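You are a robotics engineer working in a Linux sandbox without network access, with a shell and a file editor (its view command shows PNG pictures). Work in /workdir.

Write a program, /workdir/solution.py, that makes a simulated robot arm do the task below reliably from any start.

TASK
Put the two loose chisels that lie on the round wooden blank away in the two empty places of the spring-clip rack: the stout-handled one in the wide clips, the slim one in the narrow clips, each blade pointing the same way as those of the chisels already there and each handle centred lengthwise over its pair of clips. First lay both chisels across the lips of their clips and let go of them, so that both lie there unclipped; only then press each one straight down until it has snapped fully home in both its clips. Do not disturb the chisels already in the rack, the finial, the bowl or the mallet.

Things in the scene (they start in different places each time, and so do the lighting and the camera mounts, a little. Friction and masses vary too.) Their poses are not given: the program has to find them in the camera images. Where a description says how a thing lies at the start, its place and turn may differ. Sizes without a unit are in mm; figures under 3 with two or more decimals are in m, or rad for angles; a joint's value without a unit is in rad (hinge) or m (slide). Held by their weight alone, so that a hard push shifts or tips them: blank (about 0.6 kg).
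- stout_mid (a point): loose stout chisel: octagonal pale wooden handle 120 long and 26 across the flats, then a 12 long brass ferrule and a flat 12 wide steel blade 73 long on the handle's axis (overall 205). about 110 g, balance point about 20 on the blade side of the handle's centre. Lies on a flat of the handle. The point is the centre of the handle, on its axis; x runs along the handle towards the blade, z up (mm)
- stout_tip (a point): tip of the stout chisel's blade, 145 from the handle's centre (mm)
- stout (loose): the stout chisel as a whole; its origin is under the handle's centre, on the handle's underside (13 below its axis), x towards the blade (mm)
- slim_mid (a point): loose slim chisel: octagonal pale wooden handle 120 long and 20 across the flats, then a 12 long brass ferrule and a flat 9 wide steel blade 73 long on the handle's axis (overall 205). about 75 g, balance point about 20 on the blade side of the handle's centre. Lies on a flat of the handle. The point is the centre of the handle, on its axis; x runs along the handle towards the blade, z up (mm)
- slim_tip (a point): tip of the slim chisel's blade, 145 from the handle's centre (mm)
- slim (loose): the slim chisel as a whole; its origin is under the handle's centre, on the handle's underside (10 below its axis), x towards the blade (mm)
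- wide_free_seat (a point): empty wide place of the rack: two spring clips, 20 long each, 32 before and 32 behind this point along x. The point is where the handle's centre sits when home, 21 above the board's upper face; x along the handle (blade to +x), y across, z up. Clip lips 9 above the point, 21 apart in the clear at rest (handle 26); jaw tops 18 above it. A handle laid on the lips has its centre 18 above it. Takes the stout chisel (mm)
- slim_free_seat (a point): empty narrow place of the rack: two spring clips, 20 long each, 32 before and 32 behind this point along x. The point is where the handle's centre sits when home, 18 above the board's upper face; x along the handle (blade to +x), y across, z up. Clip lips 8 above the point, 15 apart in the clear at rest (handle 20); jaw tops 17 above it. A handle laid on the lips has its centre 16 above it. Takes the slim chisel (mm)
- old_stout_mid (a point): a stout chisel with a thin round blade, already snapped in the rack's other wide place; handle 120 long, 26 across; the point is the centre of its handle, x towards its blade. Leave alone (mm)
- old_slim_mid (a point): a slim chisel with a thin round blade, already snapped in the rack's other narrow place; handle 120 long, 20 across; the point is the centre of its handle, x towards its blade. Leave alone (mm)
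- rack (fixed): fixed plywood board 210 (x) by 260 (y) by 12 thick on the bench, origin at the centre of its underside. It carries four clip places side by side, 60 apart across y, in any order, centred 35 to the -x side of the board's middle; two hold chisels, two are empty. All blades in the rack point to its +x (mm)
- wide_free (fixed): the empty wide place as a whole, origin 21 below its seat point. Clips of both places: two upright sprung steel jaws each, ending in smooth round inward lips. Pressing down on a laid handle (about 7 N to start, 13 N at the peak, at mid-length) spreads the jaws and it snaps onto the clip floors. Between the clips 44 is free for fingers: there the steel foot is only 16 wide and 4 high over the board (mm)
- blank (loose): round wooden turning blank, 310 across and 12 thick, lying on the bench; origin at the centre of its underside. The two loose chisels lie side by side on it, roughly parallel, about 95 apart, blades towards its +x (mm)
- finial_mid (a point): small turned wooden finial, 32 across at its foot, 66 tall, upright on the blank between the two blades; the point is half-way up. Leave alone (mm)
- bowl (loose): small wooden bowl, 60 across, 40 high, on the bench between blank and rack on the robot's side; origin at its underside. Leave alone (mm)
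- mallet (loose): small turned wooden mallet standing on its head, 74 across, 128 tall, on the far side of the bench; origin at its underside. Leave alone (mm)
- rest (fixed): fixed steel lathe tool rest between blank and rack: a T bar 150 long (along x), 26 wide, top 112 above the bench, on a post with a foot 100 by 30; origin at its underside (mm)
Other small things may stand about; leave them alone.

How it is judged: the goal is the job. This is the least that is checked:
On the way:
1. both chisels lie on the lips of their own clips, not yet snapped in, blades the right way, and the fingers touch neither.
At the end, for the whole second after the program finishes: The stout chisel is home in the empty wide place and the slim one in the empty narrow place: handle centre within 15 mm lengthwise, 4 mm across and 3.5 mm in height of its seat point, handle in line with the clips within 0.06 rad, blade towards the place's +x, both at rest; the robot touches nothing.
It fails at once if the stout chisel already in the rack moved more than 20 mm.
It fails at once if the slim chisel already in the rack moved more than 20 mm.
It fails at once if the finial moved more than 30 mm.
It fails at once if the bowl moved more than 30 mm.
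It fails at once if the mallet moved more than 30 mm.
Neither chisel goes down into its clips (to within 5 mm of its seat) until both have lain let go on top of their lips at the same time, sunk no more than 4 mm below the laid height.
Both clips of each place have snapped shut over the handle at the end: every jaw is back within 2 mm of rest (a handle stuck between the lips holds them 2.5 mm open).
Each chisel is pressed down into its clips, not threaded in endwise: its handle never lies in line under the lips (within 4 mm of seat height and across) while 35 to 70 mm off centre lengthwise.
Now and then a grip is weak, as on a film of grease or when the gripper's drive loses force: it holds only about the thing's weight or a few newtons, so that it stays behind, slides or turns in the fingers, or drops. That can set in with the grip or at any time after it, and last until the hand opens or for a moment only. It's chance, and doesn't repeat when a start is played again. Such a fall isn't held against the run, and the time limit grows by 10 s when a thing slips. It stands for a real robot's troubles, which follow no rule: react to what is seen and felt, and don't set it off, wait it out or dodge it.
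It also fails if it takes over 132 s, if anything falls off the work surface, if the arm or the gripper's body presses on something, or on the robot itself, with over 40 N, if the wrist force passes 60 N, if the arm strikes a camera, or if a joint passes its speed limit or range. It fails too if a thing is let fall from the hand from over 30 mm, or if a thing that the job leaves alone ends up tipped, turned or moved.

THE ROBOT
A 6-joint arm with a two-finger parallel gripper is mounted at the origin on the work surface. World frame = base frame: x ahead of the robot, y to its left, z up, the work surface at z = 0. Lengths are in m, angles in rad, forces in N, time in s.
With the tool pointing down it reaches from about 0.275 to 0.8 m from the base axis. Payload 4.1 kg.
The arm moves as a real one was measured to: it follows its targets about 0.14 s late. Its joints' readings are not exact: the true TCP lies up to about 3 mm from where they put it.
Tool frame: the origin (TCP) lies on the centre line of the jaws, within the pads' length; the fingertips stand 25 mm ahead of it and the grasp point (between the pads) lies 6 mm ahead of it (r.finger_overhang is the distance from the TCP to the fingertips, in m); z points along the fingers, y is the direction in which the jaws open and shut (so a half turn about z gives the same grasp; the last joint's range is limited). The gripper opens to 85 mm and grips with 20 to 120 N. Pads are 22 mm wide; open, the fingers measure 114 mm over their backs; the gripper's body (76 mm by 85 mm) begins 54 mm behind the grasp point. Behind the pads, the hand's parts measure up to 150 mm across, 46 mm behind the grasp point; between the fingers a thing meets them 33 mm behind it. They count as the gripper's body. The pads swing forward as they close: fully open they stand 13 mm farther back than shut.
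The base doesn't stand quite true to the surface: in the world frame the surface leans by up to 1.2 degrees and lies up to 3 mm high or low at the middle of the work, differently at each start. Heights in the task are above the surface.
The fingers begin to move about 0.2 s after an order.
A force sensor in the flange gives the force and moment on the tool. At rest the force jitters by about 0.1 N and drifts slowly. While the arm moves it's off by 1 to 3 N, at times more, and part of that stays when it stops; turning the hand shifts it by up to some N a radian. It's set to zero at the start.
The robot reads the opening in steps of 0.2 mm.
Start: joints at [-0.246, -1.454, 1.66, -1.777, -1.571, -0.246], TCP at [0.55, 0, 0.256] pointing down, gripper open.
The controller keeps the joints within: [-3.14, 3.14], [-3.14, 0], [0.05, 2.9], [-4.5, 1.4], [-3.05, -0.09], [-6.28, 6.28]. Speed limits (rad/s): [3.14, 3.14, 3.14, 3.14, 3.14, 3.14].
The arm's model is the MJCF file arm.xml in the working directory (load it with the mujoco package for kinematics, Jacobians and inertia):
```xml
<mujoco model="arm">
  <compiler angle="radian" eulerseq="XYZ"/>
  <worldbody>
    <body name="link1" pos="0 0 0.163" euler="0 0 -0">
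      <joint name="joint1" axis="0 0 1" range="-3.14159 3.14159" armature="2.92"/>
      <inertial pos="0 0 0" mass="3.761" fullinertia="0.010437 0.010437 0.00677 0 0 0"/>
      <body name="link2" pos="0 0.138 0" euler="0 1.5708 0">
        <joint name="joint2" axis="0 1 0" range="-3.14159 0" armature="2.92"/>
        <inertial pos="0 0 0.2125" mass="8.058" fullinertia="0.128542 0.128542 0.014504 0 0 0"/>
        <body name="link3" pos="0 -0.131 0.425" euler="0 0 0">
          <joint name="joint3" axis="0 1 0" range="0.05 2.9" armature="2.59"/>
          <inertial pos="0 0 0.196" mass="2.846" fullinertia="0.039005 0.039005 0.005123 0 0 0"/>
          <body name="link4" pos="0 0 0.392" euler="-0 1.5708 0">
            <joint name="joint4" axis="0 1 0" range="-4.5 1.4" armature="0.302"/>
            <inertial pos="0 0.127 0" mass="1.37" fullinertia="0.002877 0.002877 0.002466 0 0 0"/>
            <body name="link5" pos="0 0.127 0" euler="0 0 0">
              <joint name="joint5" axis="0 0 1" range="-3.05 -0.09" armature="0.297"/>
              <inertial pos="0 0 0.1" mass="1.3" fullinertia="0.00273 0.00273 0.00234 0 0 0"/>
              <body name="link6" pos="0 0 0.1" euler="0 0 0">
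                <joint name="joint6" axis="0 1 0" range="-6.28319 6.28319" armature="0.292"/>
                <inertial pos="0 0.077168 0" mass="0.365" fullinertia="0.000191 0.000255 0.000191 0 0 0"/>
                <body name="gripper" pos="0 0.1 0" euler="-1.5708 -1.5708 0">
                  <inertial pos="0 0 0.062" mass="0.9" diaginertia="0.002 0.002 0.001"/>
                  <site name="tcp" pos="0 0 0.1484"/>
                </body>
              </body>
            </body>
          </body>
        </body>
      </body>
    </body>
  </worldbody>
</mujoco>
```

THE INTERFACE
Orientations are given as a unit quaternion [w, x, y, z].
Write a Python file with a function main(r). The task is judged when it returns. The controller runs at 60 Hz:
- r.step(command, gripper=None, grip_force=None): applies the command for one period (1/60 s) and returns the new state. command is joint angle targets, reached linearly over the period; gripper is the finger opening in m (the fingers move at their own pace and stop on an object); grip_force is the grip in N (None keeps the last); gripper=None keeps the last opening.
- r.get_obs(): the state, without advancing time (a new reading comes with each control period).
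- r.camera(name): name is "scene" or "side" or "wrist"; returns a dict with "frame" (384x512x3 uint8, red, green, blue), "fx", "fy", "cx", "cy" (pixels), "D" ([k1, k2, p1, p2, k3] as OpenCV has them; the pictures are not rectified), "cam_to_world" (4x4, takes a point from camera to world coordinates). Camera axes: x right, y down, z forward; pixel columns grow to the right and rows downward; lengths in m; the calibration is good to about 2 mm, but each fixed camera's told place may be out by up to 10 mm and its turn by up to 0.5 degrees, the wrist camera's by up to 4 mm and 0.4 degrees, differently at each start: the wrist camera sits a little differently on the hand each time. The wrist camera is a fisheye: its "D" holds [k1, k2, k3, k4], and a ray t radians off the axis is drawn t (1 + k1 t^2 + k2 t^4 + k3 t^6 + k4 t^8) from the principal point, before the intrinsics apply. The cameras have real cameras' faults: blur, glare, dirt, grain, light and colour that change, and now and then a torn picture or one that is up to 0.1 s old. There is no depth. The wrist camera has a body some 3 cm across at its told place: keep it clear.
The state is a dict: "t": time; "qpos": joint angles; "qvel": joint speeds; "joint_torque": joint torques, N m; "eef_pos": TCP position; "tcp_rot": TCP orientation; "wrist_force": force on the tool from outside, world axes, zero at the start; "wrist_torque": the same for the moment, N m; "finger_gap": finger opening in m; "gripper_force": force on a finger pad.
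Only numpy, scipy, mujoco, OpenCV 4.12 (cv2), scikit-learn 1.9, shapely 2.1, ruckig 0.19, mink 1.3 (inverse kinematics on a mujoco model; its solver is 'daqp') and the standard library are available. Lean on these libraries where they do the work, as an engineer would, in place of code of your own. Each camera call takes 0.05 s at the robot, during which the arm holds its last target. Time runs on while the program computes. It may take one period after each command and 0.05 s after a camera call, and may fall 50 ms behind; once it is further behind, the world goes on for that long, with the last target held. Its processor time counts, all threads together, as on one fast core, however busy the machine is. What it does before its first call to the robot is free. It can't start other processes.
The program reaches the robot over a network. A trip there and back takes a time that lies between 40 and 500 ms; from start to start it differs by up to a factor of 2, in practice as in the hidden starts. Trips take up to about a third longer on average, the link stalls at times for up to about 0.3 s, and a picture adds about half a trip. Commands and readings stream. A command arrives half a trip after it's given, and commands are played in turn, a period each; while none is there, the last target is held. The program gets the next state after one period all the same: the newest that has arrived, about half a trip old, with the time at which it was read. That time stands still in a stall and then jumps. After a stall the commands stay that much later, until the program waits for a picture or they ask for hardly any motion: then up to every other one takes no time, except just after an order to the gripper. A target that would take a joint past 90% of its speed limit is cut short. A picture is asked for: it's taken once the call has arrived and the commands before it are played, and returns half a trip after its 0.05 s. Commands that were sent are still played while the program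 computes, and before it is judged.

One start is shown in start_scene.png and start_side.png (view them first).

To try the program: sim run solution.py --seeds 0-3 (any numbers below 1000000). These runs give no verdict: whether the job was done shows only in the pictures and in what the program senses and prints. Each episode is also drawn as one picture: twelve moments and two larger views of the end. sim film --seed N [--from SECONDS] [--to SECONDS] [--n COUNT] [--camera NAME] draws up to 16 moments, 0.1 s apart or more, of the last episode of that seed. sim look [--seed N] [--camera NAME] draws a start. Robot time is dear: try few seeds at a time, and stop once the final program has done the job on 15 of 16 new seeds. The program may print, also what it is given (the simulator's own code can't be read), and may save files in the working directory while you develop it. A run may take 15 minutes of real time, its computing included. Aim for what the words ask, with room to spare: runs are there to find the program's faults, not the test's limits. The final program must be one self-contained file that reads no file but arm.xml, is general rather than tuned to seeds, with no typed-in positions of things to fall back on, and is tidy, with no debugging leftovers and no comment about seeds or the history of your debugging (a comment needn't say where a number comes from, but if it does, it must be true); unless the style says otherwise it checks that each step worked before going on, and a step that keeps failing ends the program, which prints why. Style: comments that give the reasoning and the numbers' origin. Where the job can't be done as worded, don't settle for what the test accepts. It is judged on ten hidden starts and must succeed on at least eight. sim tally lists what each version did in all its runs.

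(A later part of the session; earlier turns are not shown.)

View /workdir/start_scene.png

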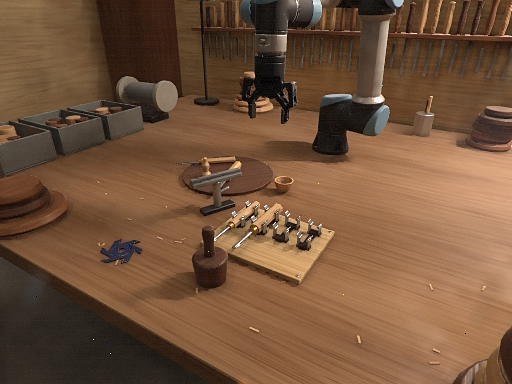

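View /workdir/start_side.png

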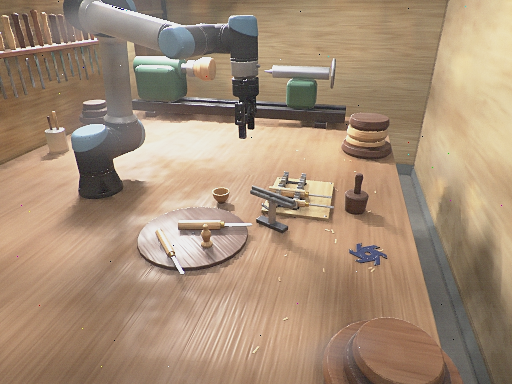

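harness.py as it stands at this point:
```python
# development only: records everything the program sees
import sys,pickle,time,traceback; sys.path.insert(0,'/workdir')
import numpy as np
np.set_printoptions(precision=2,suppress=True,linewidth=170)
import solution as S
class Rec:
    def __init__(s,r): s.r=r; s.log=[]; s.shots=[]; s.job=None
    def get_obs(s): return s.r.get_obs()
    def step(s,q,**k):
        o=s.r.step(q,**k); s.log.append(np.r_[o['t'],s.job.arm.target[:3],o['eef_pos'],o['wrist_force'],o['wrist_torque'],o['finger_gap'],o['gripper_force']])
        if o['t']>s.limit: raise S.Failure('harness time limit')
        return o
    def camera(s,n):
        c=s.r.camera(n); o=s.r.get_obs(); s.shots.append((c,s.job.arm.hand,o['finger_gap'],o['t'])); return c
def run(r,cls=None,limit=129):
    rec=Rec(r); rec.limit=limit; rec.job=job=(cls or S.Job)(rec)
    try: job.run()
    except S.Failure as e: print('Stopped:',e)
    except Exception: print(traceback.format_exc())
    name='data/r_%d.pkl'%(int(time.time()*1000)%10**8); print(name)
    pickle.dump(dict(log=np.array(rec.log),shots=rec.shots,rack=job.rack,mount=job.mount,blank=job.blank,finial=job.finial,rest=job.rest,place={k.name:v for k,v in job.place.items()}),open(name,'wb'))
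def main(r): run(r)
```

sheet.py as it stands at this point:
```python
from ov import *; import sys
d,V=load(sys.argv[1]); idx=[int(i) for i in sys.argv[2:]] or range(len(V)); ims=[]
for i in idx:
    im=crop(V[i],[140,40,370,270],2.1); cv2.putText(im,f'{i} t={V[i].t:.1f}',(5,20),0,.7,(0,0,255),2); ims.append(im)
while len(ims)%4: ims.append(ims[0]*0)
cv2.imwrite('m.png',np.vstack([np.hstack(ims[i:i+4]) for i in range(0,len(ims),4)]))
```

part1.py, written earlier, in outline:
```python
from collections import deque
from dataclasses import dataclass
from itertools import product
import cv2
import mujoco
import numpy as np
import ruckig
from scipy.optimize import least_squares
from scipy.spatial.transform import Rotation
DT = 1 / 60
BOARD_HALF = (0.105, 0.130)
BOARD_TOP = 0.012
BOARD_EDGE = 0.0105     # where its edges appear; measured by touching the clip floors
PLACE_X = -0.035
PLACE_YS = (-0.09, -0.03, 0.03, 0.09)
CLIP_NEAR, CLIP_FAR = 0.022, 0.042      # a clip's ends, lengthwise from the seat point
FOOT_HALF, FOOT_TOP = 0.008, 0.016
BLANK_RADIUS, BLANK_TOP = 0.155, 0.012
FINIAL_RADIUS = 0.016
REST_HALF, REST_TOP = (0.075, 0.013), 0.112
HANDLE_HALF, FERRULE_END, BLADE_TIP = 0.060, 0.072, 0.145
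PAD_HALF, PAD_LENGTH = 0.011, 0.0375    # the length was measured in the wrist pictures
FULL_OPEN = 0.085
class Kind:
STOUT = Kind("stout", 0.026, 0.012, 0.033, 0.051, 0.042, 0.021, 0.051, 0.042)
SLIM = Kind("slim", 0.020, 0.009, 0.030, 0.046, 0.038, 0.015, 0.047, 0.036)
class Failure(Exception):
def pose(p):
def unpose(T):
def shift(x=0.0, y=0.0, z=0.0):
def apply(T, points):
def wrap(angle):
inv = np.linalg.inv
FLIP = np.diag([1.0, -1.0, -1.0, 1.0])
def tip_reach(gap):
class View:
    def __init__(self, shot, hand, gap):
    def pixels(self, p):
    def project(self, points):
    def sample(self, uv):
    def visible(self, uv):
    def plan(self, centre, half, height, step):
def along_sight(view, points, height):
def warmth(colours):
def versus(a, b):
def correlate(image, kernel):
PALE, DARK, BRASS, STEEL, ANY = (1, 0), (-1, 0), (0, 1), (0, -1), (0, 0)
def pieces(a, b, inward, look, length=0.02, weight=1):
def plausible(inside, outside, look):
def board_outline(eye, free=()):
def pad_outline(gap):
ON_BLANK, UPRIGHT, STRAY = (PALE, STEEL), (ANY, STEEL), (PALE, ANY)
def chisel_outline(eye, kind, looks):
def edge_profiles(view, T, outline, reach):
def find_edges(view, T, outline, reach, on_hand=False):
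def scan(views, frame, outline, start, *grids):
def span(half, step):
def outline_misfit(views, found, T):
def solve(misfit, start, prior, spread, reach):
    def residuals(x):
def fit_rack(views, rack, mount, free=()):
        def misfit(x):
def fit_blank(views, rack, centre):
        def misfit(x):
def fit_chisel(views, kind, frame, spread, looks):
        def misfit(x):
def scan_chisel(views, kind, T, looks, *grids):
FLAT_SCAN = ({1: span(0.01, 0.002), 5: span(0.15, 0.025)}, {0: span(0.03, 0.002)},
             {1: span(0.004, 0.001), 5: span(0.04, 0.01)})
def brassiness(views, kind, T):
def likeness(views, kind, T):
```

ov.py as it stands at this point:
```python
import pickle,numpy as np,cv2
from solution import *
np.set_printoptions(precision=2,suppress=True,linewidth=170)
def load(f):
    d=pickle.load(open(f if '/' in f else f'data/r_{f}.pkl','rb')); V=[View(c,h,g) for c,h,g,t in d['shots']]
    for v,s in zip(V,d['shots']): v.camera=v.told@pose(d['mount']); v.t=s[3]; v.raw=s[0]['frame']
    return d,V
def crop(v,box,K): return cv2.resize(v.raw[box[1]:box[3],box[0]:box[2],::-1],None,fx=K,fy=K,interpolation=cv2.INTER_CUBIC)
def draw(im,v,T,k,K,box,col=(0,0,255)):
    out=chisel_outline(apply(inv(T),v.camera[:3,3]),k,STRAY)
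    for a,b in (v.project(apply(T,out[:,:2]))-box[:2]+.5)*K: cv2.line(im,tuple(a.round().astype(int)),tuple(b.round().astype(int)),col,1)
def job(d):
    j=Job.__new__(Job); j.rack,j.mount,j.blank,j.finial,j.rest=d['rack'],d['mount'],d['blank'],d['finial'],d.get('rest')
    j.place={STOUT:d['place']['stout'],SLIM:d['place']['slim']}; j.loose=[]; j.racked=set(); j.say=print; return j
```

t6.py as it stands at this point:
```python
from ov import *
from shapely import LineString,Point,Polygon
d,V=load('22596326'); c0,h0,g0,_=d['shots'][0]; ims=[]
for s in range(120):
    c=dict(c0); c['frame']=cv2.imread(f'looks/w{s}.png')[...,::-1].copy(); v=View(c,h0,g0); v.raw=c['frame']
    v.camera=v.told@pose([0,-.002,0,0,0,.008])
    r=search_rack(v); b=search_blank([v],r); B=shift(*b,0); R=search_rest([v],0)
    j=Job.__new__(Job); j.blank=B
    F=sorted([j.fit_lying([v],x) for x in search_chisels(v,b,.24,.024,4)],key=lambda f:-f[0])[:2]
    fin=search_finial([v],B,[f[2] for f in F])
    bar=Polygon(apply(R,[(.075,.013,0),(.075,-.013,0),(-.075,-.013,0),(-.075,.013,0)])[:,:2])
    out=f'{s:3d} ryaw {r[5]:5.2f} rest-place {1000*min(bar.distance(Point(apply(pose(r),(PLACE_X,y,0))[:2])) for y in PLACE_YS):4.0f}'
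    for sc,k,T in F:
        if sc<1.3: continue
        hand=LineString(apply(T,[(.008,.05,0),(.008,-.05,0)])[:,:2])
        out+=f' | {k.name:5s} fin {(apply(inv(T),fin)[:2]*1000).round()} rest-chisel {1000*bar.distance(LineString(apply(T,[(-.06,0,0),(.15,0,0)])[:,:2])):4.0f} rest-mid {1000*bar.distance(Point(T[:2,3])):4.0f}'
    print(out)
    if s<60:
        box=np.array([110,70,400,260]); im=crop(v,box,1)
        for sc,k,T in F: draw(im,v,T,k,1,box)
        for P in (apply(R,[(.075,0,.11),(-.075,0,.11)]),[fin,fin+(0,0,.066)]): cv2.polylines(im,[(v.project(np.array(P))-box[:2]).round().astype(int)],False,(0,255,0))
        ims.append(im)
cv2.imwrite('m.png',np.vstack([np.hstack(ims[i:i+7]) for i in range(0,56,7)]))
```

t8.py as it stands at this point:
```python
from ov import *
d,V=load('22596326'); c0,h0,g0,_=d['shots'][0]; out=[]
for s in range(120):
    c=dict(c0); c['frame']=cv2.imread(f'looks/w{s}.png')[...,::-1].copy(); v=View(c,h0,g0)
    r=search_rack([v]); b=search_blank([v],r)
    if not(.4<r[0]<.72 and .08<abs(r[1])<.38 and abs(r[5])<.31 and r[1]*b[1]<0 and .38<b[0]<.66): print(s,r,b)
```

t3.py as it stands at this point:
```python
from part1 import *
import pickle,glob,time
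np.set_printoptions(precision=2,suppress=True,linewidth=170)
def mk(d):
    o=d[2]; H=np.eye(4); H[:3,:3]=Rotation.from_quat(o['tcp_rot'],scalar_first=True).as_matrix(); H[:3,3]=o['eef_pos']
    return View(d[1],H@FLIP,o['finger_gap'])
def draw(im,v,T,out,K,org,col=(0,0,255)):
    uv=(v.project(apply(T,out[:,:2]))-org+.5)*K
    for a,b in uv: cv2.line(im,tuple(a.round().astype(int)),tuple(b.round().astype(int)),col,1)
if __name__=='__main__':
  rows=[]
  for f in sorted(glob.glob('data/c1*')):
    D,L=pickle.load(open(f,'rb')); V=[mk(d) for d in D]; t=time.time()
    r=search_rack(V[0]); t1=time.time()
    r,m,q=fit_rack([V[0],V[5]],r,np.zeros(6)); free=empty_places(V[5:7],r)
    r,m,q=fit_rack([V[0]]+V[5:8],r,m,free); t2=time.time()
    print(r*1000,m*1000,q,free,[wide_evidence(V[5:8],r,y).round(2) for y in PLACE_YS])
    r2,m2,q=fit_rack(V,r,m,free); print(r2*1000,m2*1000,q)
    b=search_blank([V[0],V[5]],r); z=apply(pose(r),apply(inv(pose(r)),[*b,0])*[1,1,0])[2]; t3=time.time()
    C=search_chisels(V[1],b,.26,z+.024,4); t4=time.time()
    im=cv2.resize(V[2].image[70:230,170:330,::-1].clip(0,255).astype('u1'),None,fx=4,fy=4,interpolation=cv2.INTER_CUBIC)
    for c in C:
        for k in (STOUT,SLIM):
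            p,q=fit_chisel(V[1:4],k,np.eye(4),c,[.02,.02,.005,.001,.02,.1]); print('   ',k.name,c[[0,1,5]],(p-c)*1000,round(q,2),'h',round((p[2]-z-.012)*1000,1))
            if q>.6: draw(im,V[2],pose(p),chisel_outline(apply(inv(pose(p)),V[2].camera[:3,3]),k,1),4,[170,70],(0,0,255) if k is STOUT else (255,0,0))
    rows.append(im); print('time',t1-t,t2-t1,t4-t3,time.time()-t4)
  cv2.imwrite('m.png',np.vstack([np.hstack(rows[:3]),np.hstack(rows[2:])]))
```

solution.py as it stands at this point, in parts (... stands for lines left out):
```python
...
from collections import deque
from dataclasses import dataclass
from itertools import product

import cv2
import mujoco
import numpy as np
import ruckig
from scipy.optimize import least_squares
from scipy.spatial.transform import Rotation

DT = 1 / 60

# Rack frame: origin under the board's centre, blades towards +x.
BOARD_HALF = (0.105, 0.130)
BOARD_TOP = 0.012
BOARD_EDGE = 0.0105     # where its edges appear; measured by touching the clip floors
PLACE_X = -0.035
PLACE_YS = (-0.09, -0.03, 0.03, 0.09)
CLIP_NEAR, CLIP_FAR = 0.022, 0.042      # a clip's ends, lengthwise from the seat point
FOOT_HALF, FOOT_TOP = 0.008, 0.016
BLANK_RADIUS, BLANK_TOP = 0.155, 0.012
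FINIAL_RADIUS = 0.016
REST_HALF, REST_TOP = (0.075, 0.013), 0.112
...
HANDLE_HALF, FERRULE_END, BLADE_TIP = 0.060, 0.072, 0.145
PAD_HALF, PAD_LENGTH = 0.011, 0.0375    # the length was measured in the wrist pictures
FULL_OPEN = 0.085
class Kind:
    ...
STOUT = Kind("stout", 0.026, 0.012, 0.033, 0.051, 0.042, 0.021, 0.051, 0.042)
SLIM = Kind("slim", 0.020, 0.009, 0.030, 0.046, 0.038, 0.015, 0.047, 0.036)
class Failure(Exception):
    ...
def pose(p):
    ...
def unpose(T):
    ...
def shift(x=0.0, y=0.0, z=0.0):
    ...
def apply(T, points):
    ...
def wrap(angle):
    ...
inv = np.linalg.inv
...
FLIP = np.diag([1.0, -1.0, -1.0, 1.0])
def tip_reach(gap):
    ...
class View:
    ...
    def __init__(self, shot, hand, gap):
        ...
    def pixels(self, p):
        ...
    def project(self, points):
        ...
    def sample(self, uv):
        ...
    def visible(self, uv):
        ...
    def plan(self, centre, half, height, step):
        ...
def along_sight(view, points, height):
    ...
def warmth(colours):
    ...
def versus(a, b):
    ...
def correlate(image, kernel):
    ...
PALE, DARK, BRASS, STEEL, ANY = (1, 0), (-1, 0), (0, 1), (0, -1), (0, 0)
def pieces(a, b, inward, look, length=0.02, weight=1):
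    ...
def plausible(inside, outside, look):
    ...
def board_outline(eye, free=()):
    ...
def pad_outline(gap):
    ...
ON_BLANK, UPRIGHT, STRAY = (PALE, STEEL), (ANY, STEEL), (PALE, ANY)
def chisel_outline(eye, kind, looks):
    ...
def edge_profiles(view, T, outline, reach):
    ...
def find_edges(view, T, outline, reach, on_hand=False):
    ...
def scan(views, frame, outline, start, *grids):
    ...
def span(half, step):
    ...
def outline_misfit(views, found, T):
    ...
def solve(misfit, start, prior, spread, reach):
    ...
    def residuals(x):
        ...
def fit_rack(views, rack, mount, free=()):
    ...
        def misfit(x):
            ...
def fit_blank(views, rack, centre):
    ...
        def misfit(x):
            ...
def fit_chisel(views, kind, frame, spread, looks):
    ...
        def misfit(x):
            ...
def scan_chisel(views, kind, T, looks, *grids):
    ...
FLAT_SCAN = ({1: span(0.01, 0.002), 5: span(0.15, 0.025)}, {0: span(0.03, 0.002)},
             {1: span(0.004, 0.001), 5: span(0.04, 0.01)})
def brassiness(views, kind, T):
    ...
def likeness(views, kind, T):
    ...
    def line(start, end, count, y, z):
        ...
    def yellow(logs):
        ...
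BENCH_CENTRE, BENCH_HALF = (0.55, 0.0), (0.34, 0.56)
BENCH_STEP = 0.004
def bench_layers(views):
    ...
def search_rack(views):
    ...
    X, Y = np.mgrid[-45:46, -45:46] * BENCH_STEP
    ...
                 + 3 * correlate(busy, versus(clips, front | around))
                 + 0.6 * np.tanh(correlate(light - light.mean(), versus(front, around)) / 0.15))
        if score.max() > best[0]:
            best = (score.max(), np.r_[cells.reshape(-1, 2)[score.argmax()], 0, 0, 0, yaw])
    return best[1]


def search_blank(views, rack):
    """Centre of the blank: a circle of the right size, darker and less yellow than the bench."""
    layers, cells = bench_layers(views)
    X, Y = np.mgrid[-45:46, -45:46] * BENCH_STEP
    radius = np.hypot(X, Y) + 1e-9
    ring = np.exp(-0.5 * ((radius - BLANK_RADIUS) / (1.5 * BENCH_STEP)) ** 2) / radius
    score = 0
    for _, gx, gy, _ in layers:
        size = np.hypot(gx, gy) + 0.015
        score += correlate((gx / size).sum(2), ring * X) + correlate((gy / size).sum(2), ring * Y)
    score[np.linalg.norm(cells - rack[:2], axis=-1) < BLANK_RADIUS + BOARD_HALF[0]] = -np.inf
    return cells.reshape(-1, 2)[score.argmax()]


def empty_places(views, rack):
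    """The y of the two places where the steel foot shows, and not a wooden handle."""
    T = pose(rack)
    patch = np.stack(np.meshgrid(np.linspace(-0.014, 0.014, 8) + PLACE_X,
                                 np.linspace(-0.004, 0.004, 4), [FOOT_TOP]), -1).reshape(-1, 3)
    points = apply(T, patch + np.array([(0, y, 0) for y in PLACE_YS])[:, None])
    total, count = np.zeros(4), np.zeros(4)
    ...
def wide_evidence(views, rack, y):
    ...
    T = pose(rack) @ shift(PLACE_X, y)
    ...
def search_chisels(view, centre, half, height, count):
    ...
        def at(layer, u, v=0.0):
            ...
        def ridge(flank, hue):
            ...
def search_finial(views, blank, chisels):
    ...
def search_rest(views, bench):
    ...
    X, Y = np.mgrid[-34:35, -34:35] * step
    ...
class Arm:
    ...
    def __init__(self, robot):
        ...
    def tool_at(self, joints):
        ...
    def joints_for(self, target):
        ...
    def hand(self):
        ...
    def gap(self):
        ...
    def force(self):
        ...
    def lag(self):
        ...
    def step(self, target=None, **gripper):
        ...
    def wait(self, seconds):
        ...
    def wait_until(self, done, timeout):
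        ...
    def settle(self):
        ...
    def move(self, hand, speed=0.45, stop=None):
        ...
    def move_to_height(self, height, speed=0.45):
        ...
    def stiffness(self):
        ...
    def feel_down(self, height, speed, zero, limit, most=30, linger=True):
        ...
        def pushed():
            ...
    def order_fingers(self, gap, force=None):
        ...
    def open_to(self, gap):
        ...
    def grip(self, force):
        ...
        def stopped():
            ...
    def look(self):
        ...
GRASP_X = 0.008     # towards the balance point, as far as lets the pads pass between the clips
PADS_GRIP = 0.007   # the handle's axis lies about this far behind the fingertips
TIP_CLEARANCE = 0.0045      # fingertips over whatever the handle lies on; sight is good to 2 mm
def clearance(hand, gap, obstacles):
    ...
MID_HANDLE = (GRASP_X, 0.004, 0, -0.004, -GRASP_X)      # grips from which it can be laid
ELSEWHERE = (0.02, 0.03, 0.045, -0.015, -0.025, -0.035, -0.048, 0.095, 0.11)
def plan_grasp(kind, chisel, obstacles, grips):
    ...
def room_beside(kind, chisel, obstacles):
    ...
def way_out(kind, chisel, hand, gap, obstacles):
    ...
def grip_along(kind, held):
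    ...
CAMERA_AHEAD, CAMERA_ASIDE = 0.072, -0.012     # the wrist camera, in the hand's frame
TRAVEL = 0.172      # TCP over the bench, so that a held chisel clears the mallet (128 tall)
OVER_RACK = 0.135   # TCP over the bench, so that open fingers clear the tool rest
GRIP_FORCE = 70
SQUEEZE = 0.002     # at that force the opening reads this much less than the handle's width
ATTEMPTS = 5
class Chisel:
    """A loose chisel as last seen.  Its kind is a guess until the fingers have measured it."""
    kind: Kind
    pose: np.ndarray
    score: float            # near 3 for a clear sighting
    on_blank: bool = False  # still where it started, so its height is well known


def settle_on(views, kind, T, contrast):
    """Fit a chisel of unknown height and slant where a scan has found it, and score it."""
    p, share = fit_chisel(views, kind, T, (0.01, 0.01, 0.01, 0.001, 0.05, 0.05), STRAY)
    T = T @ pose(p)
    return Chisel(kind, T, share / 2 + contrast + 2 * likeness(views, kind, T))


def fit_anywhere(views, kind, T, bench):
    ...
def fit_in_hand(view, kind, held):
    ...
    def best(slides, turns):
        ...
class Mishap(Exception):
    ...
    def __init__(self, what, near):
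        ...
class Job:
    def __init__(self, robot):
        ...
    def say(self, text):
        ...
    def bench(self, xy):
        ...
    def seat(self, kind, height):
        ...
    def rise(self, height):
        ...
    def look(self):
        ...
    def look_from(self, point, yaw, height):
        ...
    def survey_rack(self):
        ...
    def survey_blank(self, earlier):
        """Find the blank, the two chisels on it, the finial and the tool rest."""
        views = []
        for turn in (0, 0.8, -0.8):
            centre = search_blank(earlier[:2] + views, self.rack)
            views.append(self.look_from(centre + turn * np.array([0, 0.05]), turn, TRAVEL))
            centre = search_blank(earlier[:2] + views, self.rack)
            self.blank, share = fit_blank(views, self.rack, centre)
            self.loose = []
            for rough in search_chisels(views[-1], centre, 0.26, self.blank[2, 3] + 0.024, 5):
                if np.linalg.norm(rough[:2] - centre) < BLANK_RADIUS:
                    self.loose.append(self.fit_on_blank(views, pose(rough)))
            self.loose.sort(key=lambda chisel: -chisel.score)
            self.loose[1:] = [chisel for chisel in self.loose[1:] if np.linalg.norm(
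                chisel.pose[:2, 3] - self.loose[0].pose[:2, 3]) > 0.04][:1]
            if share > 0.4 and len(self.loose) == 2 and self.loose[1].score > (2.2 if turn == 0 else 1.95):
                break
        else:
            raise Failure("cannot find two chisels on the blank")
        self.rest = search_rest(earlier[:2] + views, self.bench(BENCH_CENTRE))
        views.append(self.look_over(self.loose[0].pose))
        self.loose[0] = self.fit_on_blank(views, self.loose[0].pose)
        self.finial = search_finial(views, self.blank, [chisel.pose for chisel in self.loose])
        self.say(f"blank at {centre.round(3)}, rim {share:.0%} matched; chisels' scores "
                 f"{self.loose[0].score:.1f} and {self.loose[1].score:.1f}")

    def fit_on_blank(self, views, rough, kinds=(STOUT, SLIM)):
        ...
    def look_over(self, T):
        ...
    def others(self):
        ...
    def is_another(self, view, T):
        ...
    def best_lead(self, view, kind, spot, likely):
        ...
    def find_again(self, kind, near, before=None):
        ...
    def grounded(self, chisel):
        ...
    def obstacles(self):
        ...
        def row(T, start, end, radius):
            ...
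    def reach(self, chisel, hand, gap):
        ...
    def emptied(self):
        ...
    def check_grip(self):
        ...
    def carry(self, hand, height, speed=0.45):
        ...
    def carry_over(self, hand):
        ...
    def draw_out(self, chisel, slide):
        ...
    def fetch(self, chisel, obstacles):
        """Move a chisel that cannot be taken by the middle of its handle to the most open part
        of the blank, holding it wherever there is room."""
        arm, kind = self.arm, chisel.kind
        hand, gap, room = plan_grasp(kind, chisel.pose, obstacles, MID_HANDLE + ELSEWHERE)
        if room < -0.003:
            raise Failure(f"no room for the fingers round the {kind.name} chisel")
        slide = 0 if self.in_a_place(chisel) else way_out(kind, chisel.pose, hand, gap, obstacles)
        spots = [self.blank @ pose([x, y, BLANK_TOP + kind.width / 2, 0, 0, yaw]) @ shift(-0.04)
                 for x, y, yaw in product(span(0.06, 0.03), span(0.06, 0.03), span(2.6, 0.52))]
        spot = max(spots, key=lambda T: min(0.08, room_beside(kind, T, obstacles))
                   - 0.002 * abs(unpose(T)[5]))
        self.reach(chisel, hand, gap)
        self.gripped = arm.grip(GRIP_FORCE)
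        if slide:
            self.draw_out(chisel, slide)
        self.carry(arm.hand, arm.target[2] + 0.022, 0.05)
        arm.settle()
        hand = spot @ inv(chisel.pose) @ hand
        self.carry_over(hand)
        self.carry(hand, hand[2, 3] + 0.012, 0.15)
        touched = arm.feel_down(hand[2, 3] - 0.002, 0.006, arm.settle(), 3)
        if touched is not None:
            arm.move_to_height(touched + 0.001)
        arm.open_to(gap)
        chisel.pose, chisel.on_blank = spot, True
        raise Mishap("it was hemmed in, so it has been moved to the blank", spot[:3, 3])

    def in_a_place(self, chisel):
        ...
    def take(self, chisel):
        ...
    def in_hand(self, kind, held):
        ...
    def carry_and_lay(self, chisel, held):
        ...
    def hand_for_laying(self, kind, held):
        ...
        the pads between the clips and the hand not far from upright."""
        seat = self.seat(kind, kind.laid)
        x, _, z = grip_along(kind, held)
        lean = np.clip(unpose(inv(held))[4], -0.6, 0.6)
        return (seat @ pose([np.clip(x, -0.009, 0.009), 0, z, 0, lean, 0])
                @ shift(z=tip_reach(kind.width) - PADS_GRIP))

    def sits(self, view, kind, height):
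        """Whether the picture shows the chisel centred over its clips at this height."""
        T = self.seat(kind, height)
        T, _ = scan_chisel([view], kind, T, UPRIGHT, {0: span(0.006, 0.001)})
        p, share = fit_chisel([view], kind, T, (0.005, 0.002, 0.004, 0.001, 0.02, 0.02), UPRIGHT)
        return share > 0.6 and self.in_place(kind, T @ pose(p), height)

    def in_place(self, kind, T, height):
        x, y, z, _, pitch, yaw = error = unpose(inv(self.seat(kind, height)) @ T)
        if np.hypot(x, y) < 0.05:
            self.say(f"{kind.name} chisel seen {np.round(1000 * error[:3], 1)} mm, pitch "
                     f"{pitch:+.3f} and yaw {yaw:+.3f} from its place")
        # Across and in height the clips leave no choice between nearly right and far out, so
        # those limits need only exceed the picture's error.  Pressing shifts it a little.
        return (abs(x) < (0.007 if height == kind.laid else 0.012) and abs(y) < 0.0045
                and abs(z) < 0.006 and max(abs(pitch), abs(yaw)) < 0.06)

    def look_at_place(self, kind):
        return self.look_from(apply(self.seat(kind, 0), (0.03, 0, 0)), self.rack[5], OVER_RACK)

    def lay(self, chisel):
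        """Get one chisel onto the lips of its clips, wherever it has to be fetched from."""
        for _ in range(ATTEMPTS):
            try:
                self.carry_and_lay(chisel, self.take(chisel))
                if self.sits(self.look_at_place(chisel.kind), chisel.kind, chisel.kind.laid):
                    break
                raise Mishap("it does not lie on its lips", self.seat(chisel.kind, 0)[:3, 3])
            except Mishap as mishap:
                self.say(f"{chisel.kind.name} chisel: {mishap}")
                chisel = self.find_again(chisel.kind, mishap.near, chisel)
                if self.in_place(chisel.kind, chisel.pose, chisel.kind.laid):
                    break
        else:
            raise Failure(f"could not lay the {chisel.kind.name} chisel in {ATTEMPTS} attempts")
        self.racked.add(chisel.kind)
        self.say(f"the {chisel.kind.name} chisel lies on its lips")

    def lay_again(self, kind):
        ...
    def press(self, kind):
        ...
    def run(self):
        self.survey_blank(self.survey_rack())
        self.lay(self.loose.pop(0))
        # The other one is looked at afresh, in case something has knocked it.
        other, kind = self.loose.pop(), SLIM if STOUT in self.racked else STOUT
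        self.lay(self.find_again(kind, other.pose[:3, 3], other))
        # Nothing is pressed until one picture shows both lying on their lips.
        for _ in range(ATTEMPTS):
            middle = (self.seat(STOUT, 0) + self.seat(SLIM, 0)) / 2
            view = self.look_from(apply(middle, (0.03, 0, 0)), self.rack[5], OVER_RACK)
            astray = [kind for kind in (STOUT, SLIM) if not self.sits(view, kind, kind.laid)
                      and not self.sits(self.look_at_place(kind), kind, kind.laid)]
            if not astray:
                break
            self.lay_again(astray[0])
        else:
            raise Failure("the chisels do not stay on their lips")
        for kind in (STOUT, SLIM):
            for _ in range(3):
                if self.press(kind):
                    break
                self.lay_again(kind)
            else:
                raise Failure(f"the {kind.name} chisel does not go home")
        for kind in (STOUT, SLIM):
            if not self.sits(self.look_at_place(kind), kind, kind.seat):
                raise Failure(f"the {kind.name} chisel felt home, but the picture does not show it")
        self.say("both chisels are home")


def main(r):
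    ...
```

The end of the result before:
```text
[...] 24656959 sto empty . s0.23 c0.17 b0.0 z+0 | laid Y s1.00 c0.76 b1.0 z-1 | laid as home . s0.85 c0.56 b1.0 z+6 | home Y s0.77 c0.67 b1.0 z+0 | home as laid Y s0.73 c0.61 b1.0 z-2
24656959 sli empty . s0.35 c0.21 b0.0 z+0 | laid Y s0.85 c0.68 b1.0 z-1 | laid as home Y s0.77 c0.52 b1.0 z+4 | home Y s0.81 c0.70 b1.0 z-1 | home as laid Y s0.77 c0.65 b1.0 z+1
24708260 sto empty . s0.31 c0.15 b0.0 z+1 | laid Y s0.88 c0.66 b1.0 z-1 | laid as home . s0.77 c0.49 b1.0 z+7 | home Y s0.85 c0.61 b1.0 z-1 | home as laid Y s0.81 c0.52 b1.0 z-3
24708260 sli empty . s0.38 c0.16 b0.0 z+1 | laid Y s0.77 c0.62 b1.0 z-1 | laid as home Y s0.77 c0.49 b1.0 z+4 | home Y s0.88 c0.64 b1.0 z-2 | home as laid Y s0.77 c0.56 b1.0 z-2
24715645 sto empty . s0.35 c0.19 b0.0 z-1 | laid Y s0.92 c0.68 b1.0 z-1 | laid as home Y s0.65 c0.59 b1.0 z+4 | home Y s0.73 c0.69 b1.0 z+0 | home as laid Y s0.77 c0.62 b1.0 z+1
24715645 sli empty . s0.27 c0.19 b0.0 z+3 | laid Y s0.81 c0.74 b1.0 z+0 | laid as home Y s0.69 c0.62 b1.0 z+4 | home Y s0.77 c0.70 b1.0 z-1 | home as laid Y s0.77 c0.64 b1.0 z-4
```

```bash
cd /workdir; python - <<'E'
s=open('part3.py').read()
a=s.index('    def sits('); b=s.index('    def in_place(')
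s=s[:a]+'''    def sits(self, view, kind, height):
        """Whether the picture shows the chisel centred over its clips at this height, and not
        at the other of the two heights that it can have there."""
        scans = {h: scan_chisel([view], kind, self.seat(kind, h), UPRIGHT, {0: span(0.012, 0.001)})
                 for h in (kind.laid, kind.seat)}
        if max(scans, key=lambda h: scans[h][1]) != height:
            return False
        T = scans[height][0]
        p, share = fit_chisel([view], kind, T, (0.005, 0.002, 0.002, 0.001, 0.02, 0.02), UPRIGHT)
        T = T @ pose(p)
        return share > 0.55 and brassiness([view], kind, T) > 0.3 and self.in_place(kind, T, height)

'''+s[b:]
a=s.index('    def look_at_place('); b=s.index('    def lay(')
s=s[:a]+'''    def look_at_rack(self, y):
        return self.look_from(apply(pose(self.rack), (PLACE_X + 0.03, y, 0)), self.rack[5], OVER_RACK)

    def seen_at(self, kind, height):
        """Look at a place from one side, where a chisel's height shows as a sideways shift."""
        y = self.place[kind]
        return self.sits(self.look_at_rack(y - np.sign(y) * 0.05), kind, height)

    def not_seen_at(self, level):
        """The chisels that the camera does not find at their `level`, "laid" or "seat"."""
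        view = self.look_at_rack(np.mean(list(self.place.values())))
        return [kind for kind in (STOUT, SLIM) if not self.sits(view, kind, getattr(kind, level))
                and not self.seen_at(kind, getattr(kind, level))]

'''+s[b:]
s=s.replace("if self.sits(self.look_at_place(chisel.kind), chisel.kind, chisel.kind.laid):","if self.seen_at(chisel.kind, chisel.kind.laid):")
a=s.index('        # Nothing is pressed until'); b=s.index('            if not astray:')
s=s[:a]+'''        # Nothing is pressed until both have been seen lying let go on their lips.
        for _ in range(ATTEMPTS):
            astray = self.not_seen_at("laid")
'''+s[b:]
a=s.index('        for kind in (STOUT, SLIM):\n            if not self.sits(self.look_at_place'); b=s.index('        self.say("both chisels are home")')
s=s[:a]+'''        unseen = self.not_seen_at("seat")
        if unseen:
            raise Failure(f"the {unseen[0].name} chisel felt home, but no picture shows it there")
'''+s[b:]
open('part3.py','w').write(s)
E
cat part1.py part2.py part3.py > solution.py; for s in 0 28-29 37 71; do sim run harness.py --seeds $s | grep -v -E "lies on its lips|drawn"; done
```

```text
seed 0: ran (79.13 s, 1.57 s of it while the program computed)
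  peaks (forces smoothed over 0.04 s; joint_speed as a share of its limit): {'wrist_N': 28.69, 'joint_speed': 0.68}
  printed:
      8.1 s  rack at [0.59 0.33], outline 91% matched; wide place +0.09, narrow -0.03 (margin 0.88)
     13.6 s  blank at [ 0.51 -0.16], rim 64% matched; chisels' scores 2.8 and 2.7
     18.9 s  holding the slim chisel (42 mm of room)
     32.3 s  slim chisel seen [-0.1 -0.  -0.2] mm, pitch +0.001 and yaw +0.002 from its place
     40.8 s  holding the stout chisel (51 mm of room)
     54.5 s  stout chisel seen [ 2.5  0.5 -0.2] mm, pitch +0.010 and yaw -0.002 from its place
     55.8 s  stout chisel seen [ 1.7  0.6 -0. ] mm, pitch +0.002 and yaw -0.002 from its place
     55.8 s  slim chisel seen [ 0.2 -0.2 -0.6] mm, pitch +0.009 and yaw -0.001 from its place
     66.0 s  stout chisel pressed; firm stop -0.7 mm from home
     75.4 s  slim chisel pressed; firm stop -0.2 mm from home
     77.5 s  stout chisel seen [ 1.2  1.  -0.3] mm, pitch +0.020 and yaw +0.002 from its place
     77.5 s  slim chisel seen [2.5 0.2 0.8] mm, pitch +0.020 and yaw -0.003 from its place
     77.5 s  both chisels are home
    data/r_24932275.pkl
1 run
seed 28: ran (82.2 s, 2.27 s of it while the program computed)
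  peaks (forces smoothed over 0.04 s; joint_speed as a share of its limit): {'wrist_N': 31.0, 'joint_speed': 0.63}
  printed:
      7.8 s  rack at [0.59 0.21], outline 97% matched; wide place -0.09, narrow -0.03 (margin 0.99)
     16.1 s  blank at [ 0.55 -0.26], rim 80% matched; chisels' scores 2.2 and 2.2
     21.2 s  holding the slim chisel (52 mm of room)
     35.3 s  slim chisel seen [ 2.4 -0.1 -0.3] mm, pitch -0.000 and yaw +0.003 from its place
     43.8 s  holding the stout chisel (93 mm of room)
     57.9 s  stout chisel seen [-0.6 -0.   0.1] mm, pitch -0.001 and yaw +0.003 from its place
     59.2 s  stout chisel seen [0.9 0.1 0.2] mm, pitch +0.020 and yaw -0.004 from its place
     59.2 s  slim chisel seen [ 1.6  0.1 -0.4] mm, pitch +0.008 and yaw -0.002 from its place
     69.4 s  stout chisel pressed; firm stop +0.8 mm from home
     78.6 s  slim chisel pressed; firm stop +0.5 mm from home
     80.5 s  stout chisel seen [0.6 1.  0.4] mm, pitch +0.011 and yaw -0.002 from its place
     80.5 s  slim chisel seen [ 1.  -0.4  0.1] mm, pitch -0.002 and yaw +0.006 from its place
     80.5 s  both chisels are home
    data/r_25033132.pkl
seed 29: ran (81.8 s, 1.66 s of it while the program computed)
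  peaks (forces smoothed over 0.04 s; joint_speed as a share of its limit): {'wrist_N': 27.82, 'joint_speed': 0.64}
  printed:
      7.2 s  rack at [0.51 0.26], outline 96% matched; wide place +0.03, narrow -0.03 (margin 0.95)
     12.7 s  blank at [ 0.43 -0.33], rim 84% matched; chisels' scores 2.7 and 2.7
     17.2 s  holding the slim chisel (47 mm of room)
     18.4 s  slim chisel: it slipped out of the fingers
     24.9 s  holding the slim chisel (47 mm of room)
     38.3 s  slim chisel seen [ 0.5  0.1 -0.4] mm, pitch +0.010 and yaw -0.000 from its place
     46.2 s  holding the stout chisel (111 mm of room)
     59.3 s  stout chisel seen [0.7 0.4 0.7] mm, pitch +0.001 and yaw -0.007 from its place
     60.5 s  stout chisel seen [ 0.6  0.7 -0.2] mm, pitch +0.008 and yaw -0.002 from its place
     60.5 s  slim chisel seen [ 1.7  0.1 -1. ] mm, pitch +0.008 and yaw +0.001 from its place
     69.8 s  stout chisel pressed; firm stop +0.1 mm from home
     78.5 s  slim chisel pressed; firm stop +0.1 mm from home
     80.2 s  stout chisel seen [ 0.8 -0.3 -0.4] mm, pitch +0.008 and yaw +0.005 from its place
     80.2 s  slim chisel seen [ 1.2  0.5 -1.4] mm, pitch +0.001 and yaw -0.012 from its place
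     80.2 s  both chisels are home
    data/r_25039643.pkl
2 run
seed 37: stopped at 25.72 s: the force at the wrist passed 60 N (25.72 s, 1.98 s of it while the program computed)
  peaks (forces smoothed over 0.04 s; joint_speed as a share of its limit): {'wrist_N': 71.86, 'joint_speed': 0.73}
  printed:
      7.5 s  rack at [ 0.58 -0.31], outline 93% matched; wide place +0.09, narrow -0.03 (margin 0.94)
     15.8 s  blank at [0.52 0.11], rim 62% matched; chisels' scores 2.7 and 2.0
1 run
seed 71: ran (80.26 s, 2.7 s of it while the program computed)
  peaks (forces smoothed over 0.04 s; joint_speed as a share of its limit): {'wrist_N': 28.78, 'joint_speed': 0.62}
  printed:
      7.5 s  rack at [0.41 0.34], outline 91% matched; wide place +0.09, narrow +0.03 (margin 0.90)
     13.4 s  blank at [ 0.47 -0.32], rim 82% matched; chisels' scores 2.9 and 2.8
     18.2 s  holding the stout chisel (26 mm of room)
     31.5 s  stout chisel seen [-0.   0.4 -0.3] mm, pitch -0.007 and yaw -0.000 from its place
     39.6 s  holding the slim chisel (72 mm of room)
     51.6 s  slim chisel: it does not lie on its lips
     55.7 s  slim chisel sighted at [0.38 0.37 0.04], score 2.7
     55.7 s  slim chisel seen [0.1 0.7 0.2] mm, pitch +0.022 and yaw +0.002 from its place
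     57.2 s  stout chisel seen [ 0.3  0.5 -0.9] mm, pitch -0.001 and yaw +0.001 from its place
     57.2 s  slim chisel seen [ 0.6  0.8 -0.3] mm, pitch +0.026 and yaw -0.001 from its place
     67.3 s  stout chisel pressed; firm stop -1.1 mm from home
     76.9 s  slim chisel pressed; firm stop -1.1 mm from home
     78.7 s  stout chisel seen [-2.6 -0.1 -0.5] mm, pitch -0.013 and yaw +0.005 from its place
     78.7 s  slim chisel seen [-1.3  0.5 -0.8] mm, pitch +0.014 and yaw +0.002 from its place
     78.7 s  both chisels are home
    data/r_25163775.pkl
1 run
```

```bash
cd /workdir; sim film --seed 37 --from 14 --to 25.7 --n 12 --camera wrist; ls pics | grep _37; cat > dev_survey.py <<'E'
import sys; sys.path.insert(0,'/workdir')
from harness import *
class J(S.Job):
    def lay(s,c):
        print([(x.kind.name,S.unpose(x.pose),round(x.score,2)) for x in [c]+s.loose], s.finial, S.unpose(s.rest)); raise S.Failure('survey only')
def main(r): run(r,J)
E
sim run dev_survey.py --seeds 37 >o.txt; cat o.txt; python sheet.py $(grep -o 'data/r_.*pkl' o.txt)
```

```text
picture: /workdir/pics/part_2_37.png
film_31_37.png
part_2_37.png
seed 37: ran (17.36 s, 1.9 s of it while the program computed)
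  peaks (forces smoothed over 0.04 s; joint_speed as a share of its limit): {'wrist_N': 1.89, 'joint_speed': 0.73}
  printed:
      7.5 s  rack at [ 0.58 -0.31], outline 92% matched; wide place +0.09, narrow -0.03 (margin 0.94)
     15.8 s  blank at [0.52 0.11], rim 60% matched; chisels' scores 2.6 and 2.0
    [('slim', array([ 0.55,  0.17,  0.02, -0.  , -0.01, -1.43]), np.float64(2.64)), ('stout', array([0.56, 0.04, 0.03, 0.  , 0.01, 1.61]), np.float64(2.0))] [0.52 0.06 0.01] [ 0.6  -0.09 -0.    0.    0.    0.28]
    Stopped: survey only
    data/r_25197620.pkl
seed 37 drawn, picture: /workdir/pics/film_33_37.png
1 run
```

View /workdir/pics/part_2_37.png

View /workdir/m.png

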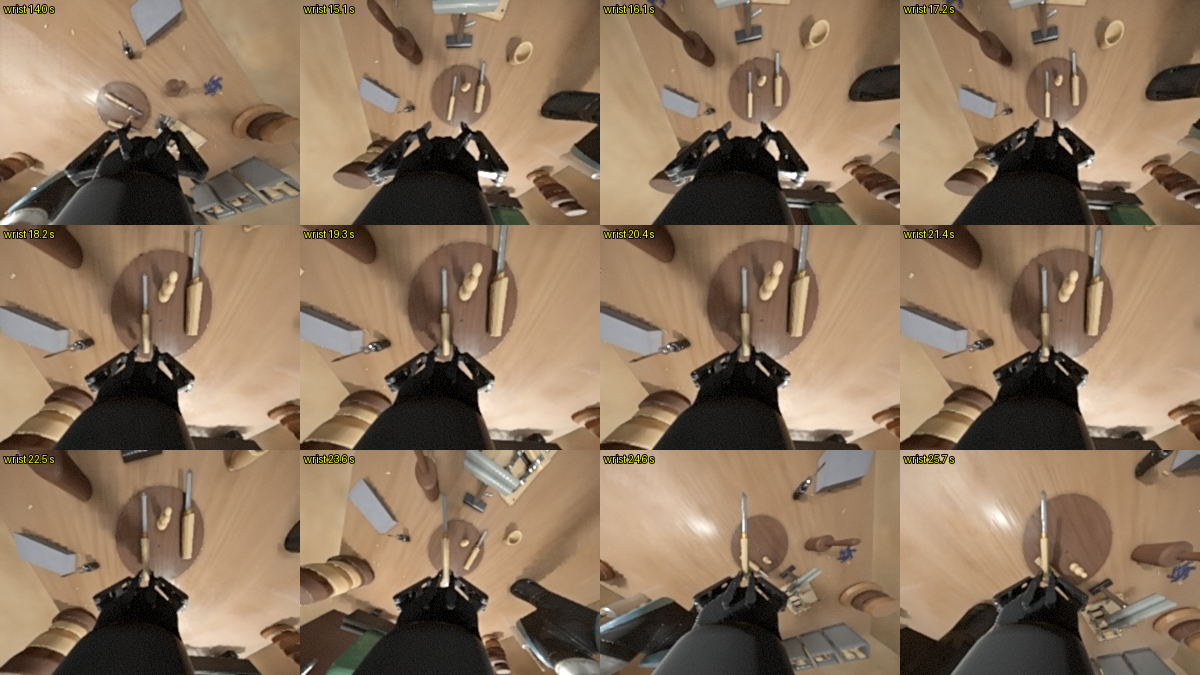

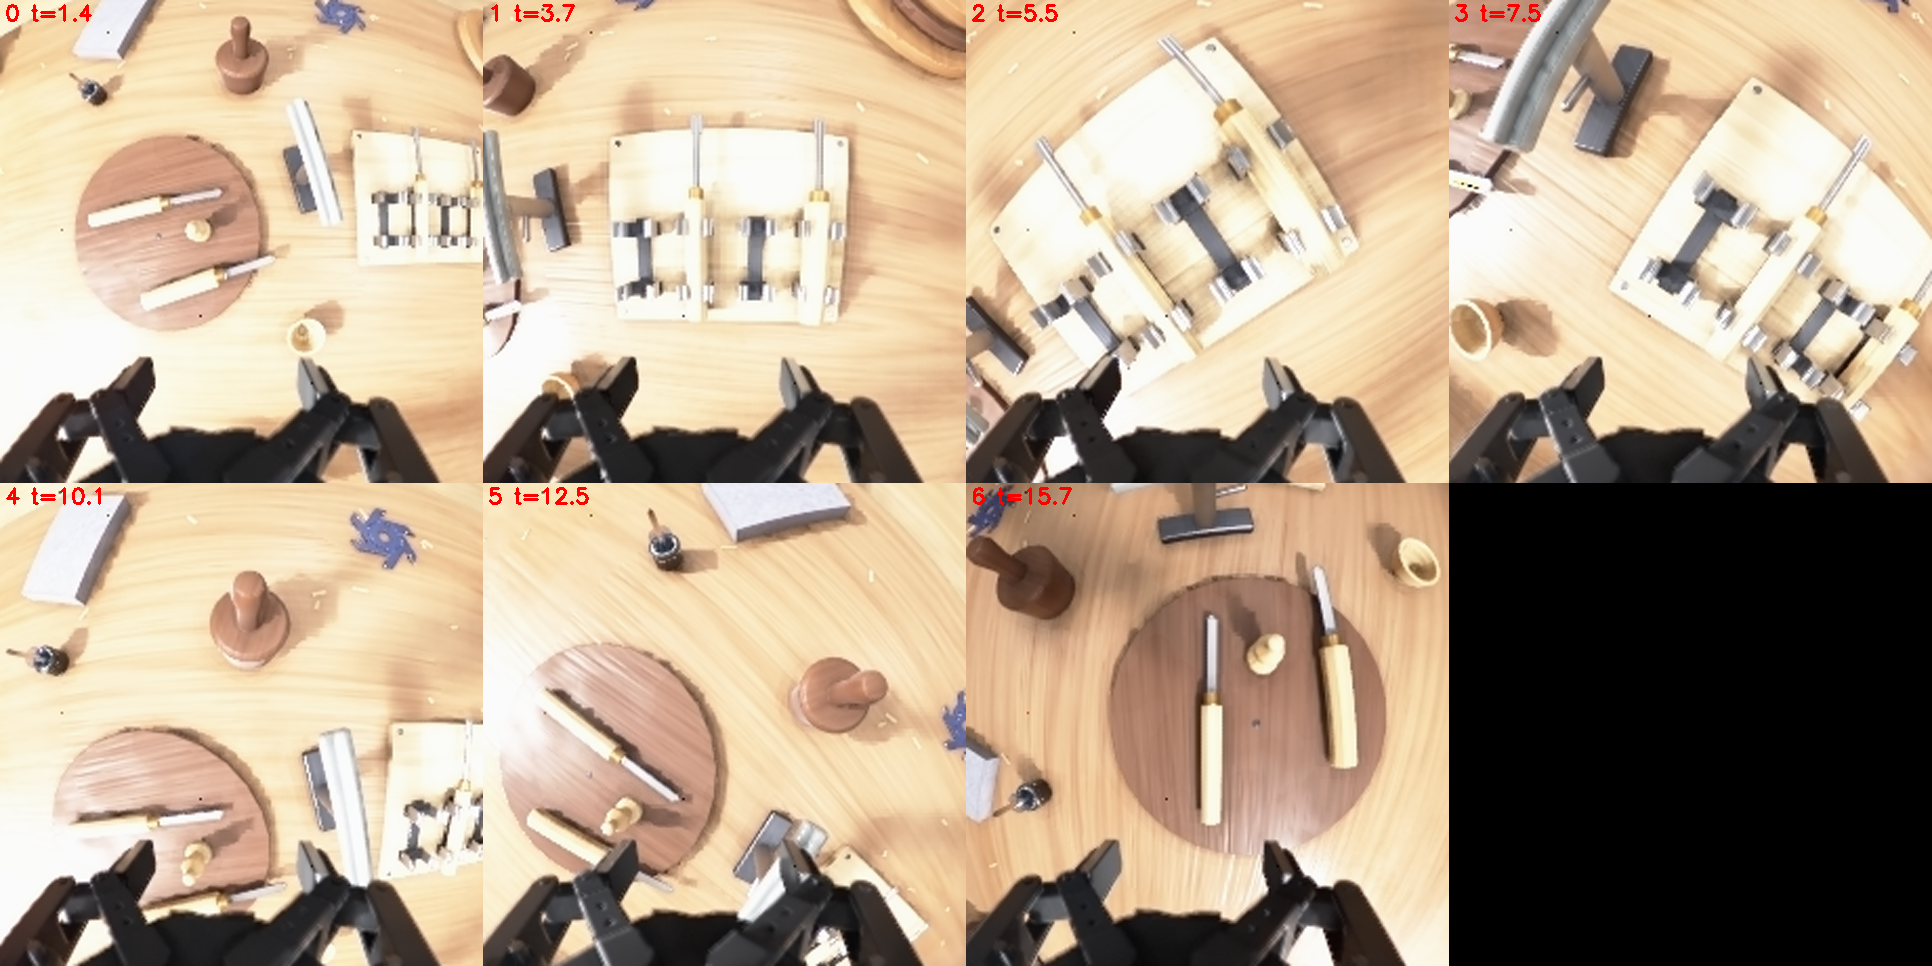

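```bash
cd /workdir; python - <<'E'
s=open('part1.py').read()
a=s.index('def search_blank'); b=s.index('    score[np.linalg.norm(cells - rack')
s=s[:a]+'''def search_blank(views, rack):
    """Centre of the blank: a circle of the right size, mostly darker than the bench.  Glare
    can undo that, so an edge of any kind that runs along the circle counts too."""
    layers, cells = bench_layers(views)
    X, Y = np.mgrid[-45:46, -45:46] * BENCH_STEP
    ring = np.exp(-0.5 * ((np.hypot(X, Y) - BLANK_RADIUS) / (1.5 * BENCH_STEP)) ** 2)
    angle = np.arctan2(Y, X)
    score = 0
    for _, gx, gy, _ in layers:
        size = np.hypot(gx[..., 0], gy[..., 0]) + 0.015
        power = (gx * gx + gy * gy).sum(2) + 0.015 ** 2
        score += (correlate(gx[..., 0] / size, ring * np.cos(angle))
                  + correlate(gy[..., 0] / size, ring * np.sin(angle))
                  + correlate((gx * gx - gy * gy).sum(2) / power, ring * np.cos(2 * angle))
                  + correlate(2 * (gx * gy).sum(2) / power, ring * np.sin(2 * angle)))
'''+s[b:]
open('part1.py','w').write(s)
s=open('part3.py').read()
a=s.index('        views = []\n        for turn in (0, 0.8'); b=s.index('        else:\n            raise Failure("cannot find two chisels')
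s=s[:a]+'''        views, centre = [], search_blank(earlier[:2], self.rack)
        # In haze even true sightings score low, so less is asked once several views agree.
        for turn, enough in ((0, 2.2), (0.8, 2.1), (-0.8, 2.0), (1.6, 1.9)):
            aim = centre
            views.append(self.look_from(aim, turn, TRAVEL))
            centre = search_blank(earlier[:2] + views, self.rack)
            if np.linalg.norm(centre - aim) > 0.04:     # the hand may hide part of it
                continue
            self.blank, share = fit_blank(views, self.rack, centre)
            roughs = search_chisels(views[-1], centre, 0.26, self.blank[2, 3] + 0.024, 6)
            found = [self.fit_on_blank(views, pose(rough)) for rough in roughs
                     if np.linalg.norm(rough[:2] - centre) < BLANK_RADIUS]
            self.loose = []
            for chisel in sorted(found, key=lambda c: -c.score):
                if chisel.score > enough and not any(overlap(chisel, c) for c in self.loose):
                    self.loose.append(chisel)
            del self.loose[2:]
            if share > 0.35 and len(self.loose) == 2:
                break
'''+s[b:]
s=s.replace('''def settle_on(''','''def overlap(a, b):
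    """Whether two sightings claim the same piece of the bench."""
    a, b = (LineString(apply(c.pose, [(-HANDLE_HALF, 0, 0), (BLADE_TIP, 0, 0)])[:, :2]) for c in (a, b))
    return a.distance(b) < 0.008


def settle_on(''')
s=s.replace('''        self.carry(hand, hand[2, 3] + 0.012, 0.15)
        touched = arm.feel_down(hand[2, 3] - 0.002, 0.006, arm.settle(), 3)''','''        self.carry(hand, hand[2, 3] + STOUT.width + 0.002, 0.2)
        touched = arm.feel_down(hand[2, 3] - 0.002, 0.008, arm.settle(), 3, 35)''')
open('part3.py','w').write(s)
s=open('part1.py').read()
s=s.replace("from scipy.spatial.transform import Rotation\n","from shapely import LineString\n")
open('part1.py','w').write(s)
E
cat part1.py part2.py part3.py > solution.py; sed -i 's/^from part1 import \*/from part1 import *\nfrom scipy.spatial.transform import Rotation/' t3.py
cat > t14.py <<'E'
from ov import *
import glob,coarse,lib0,solution
for f in sorted(glob.glob('data/r_*')):
    d,V=load(f)
    for v in V[:2]: v.camera=v.told
    r=search_rack(V[:1])
    print(f[7:15],(r-d['rack'])[[0,1,5]]*1000,(search_blank(V[:1],d['rack'])-d['blank'][:2,3])*1000,(search_blank(V[:2],d['rack'])-d['blank'][:2,3])*1000)
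d,V=load('22596326'); c0,h0,g0,_=d['shots'][0]; n=0
for s in range(120):
    c=dict(c0); c['frame']=cv2.imread(f'looks/w{s}.png')[...,::-1].copy(); v=View(c,h0,g0)
    b0,_,(_,p,yaw)=coarse.find(lib0.Cam(c)); b=search_blank([v],np.r_[p,0,0,0,0])
    if np.linalg.norm(b-b0)>.03: print('blank differs',s,b0,b)
    if p[0]>.52:
        n+=1; r=search_rack([v])
        if np.linalg.norm(r[:2]-p)>.035: print('rack differs',s,p,r)
print(n)
E
python t14.py
```

```text
22588772 [-5.13 -7.05  0.91] [-0.36  7.06] [-0.36 15.06]
22596326 [ 0.57  3.03 20.04] [-3.74 -6.56] [ -3.74 -10.56]
23292673 [ -5.45  -2.4  -19.41] [-2.15  3.23] [1.85 3.23]
23387035 [-6.93  1.92 13.11] [5.48 4.32] [9.48 4.32]
23689210 [-1.47  9.33 -4.55] [ -4.07 -11.31] [ -4.07 -15.31]
23797446 [-6.69  8.89 -9.63] [-3.21  2.13] [0.79 6.13]
23982656 [-5.99  0.55 25.22] [8.33 7.76] [12.33 11.76]
24014592 [-3.73 -2.81  6.68] [0.34 9.33] [ 0.34 13.33]
24031898 [-5.62 -1.83  5.08] [1.71 0.75] [5.71 4.75]
24034372 [ -8.62 -16.46  19.88] [-0.85  9.81] [-0.85 13.81]
24415061 [-6.03  0.57 25.26] [8.34 7.96] [12.34 11.96]
24435569 [-3.74 -2.81  6.91] [0.27 9.24] [ 0.27 13.24]
24552444 [-0.76 -1.23 -2.7 ] [-1.97 -9.05] [ -1.97 -13.05]
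24556482 [ -4.57   1.68 -25.42] [ -9.22 -11.34] [ -9.22 -11.34]
24598033 [-0.1   4.64 28.03] [ -6.2  -10.14] [-10.2  -10.14]
24618690 [  1.85  -1.35 -11.98] [ -1.54 -10.45] [ -1.54 -14.45]
24650220 [ 0.85 -0.5  28.55] [ -2.97 -11.03] [ -6.97 -15.03]
24656959 [  0.21 -16.18  -6.18] [4.32 3.06] [ 4.32 11.06]
24708260 [-5.09  3.31  3.77] [-4.09 -6.61] [ -4.09 -10.61]
24715645 [ -2.32  -4.86 -16.09] [ 6.74 -2.8 ] [2.74 1.2 ]
24932275 [-6.68  9.03 -8.87] [-2.97  2.85] [1.03 6.85]
25033132 [ -1.72 -12.53 -17.84] [4.19 4.19] [8.19 4.19]
25039643 [ -9.04 -17.31  38.8 ] [6.82 3.01] [ 6.82 11.01]
25163775 [  1.74 -22.75  93.07] [4.79 2.47] [4.79 2.47]
25197620 [ 3.14 -0.66 17.95] [-5.72  1.69] [-9.72 -6.31]
blank differs 29 [ 0.41 -0.3 ] [ 0.44 -0.33]
blank differs 52 [ 0.21 -0.21] [0.48 0.3 ]
65
```

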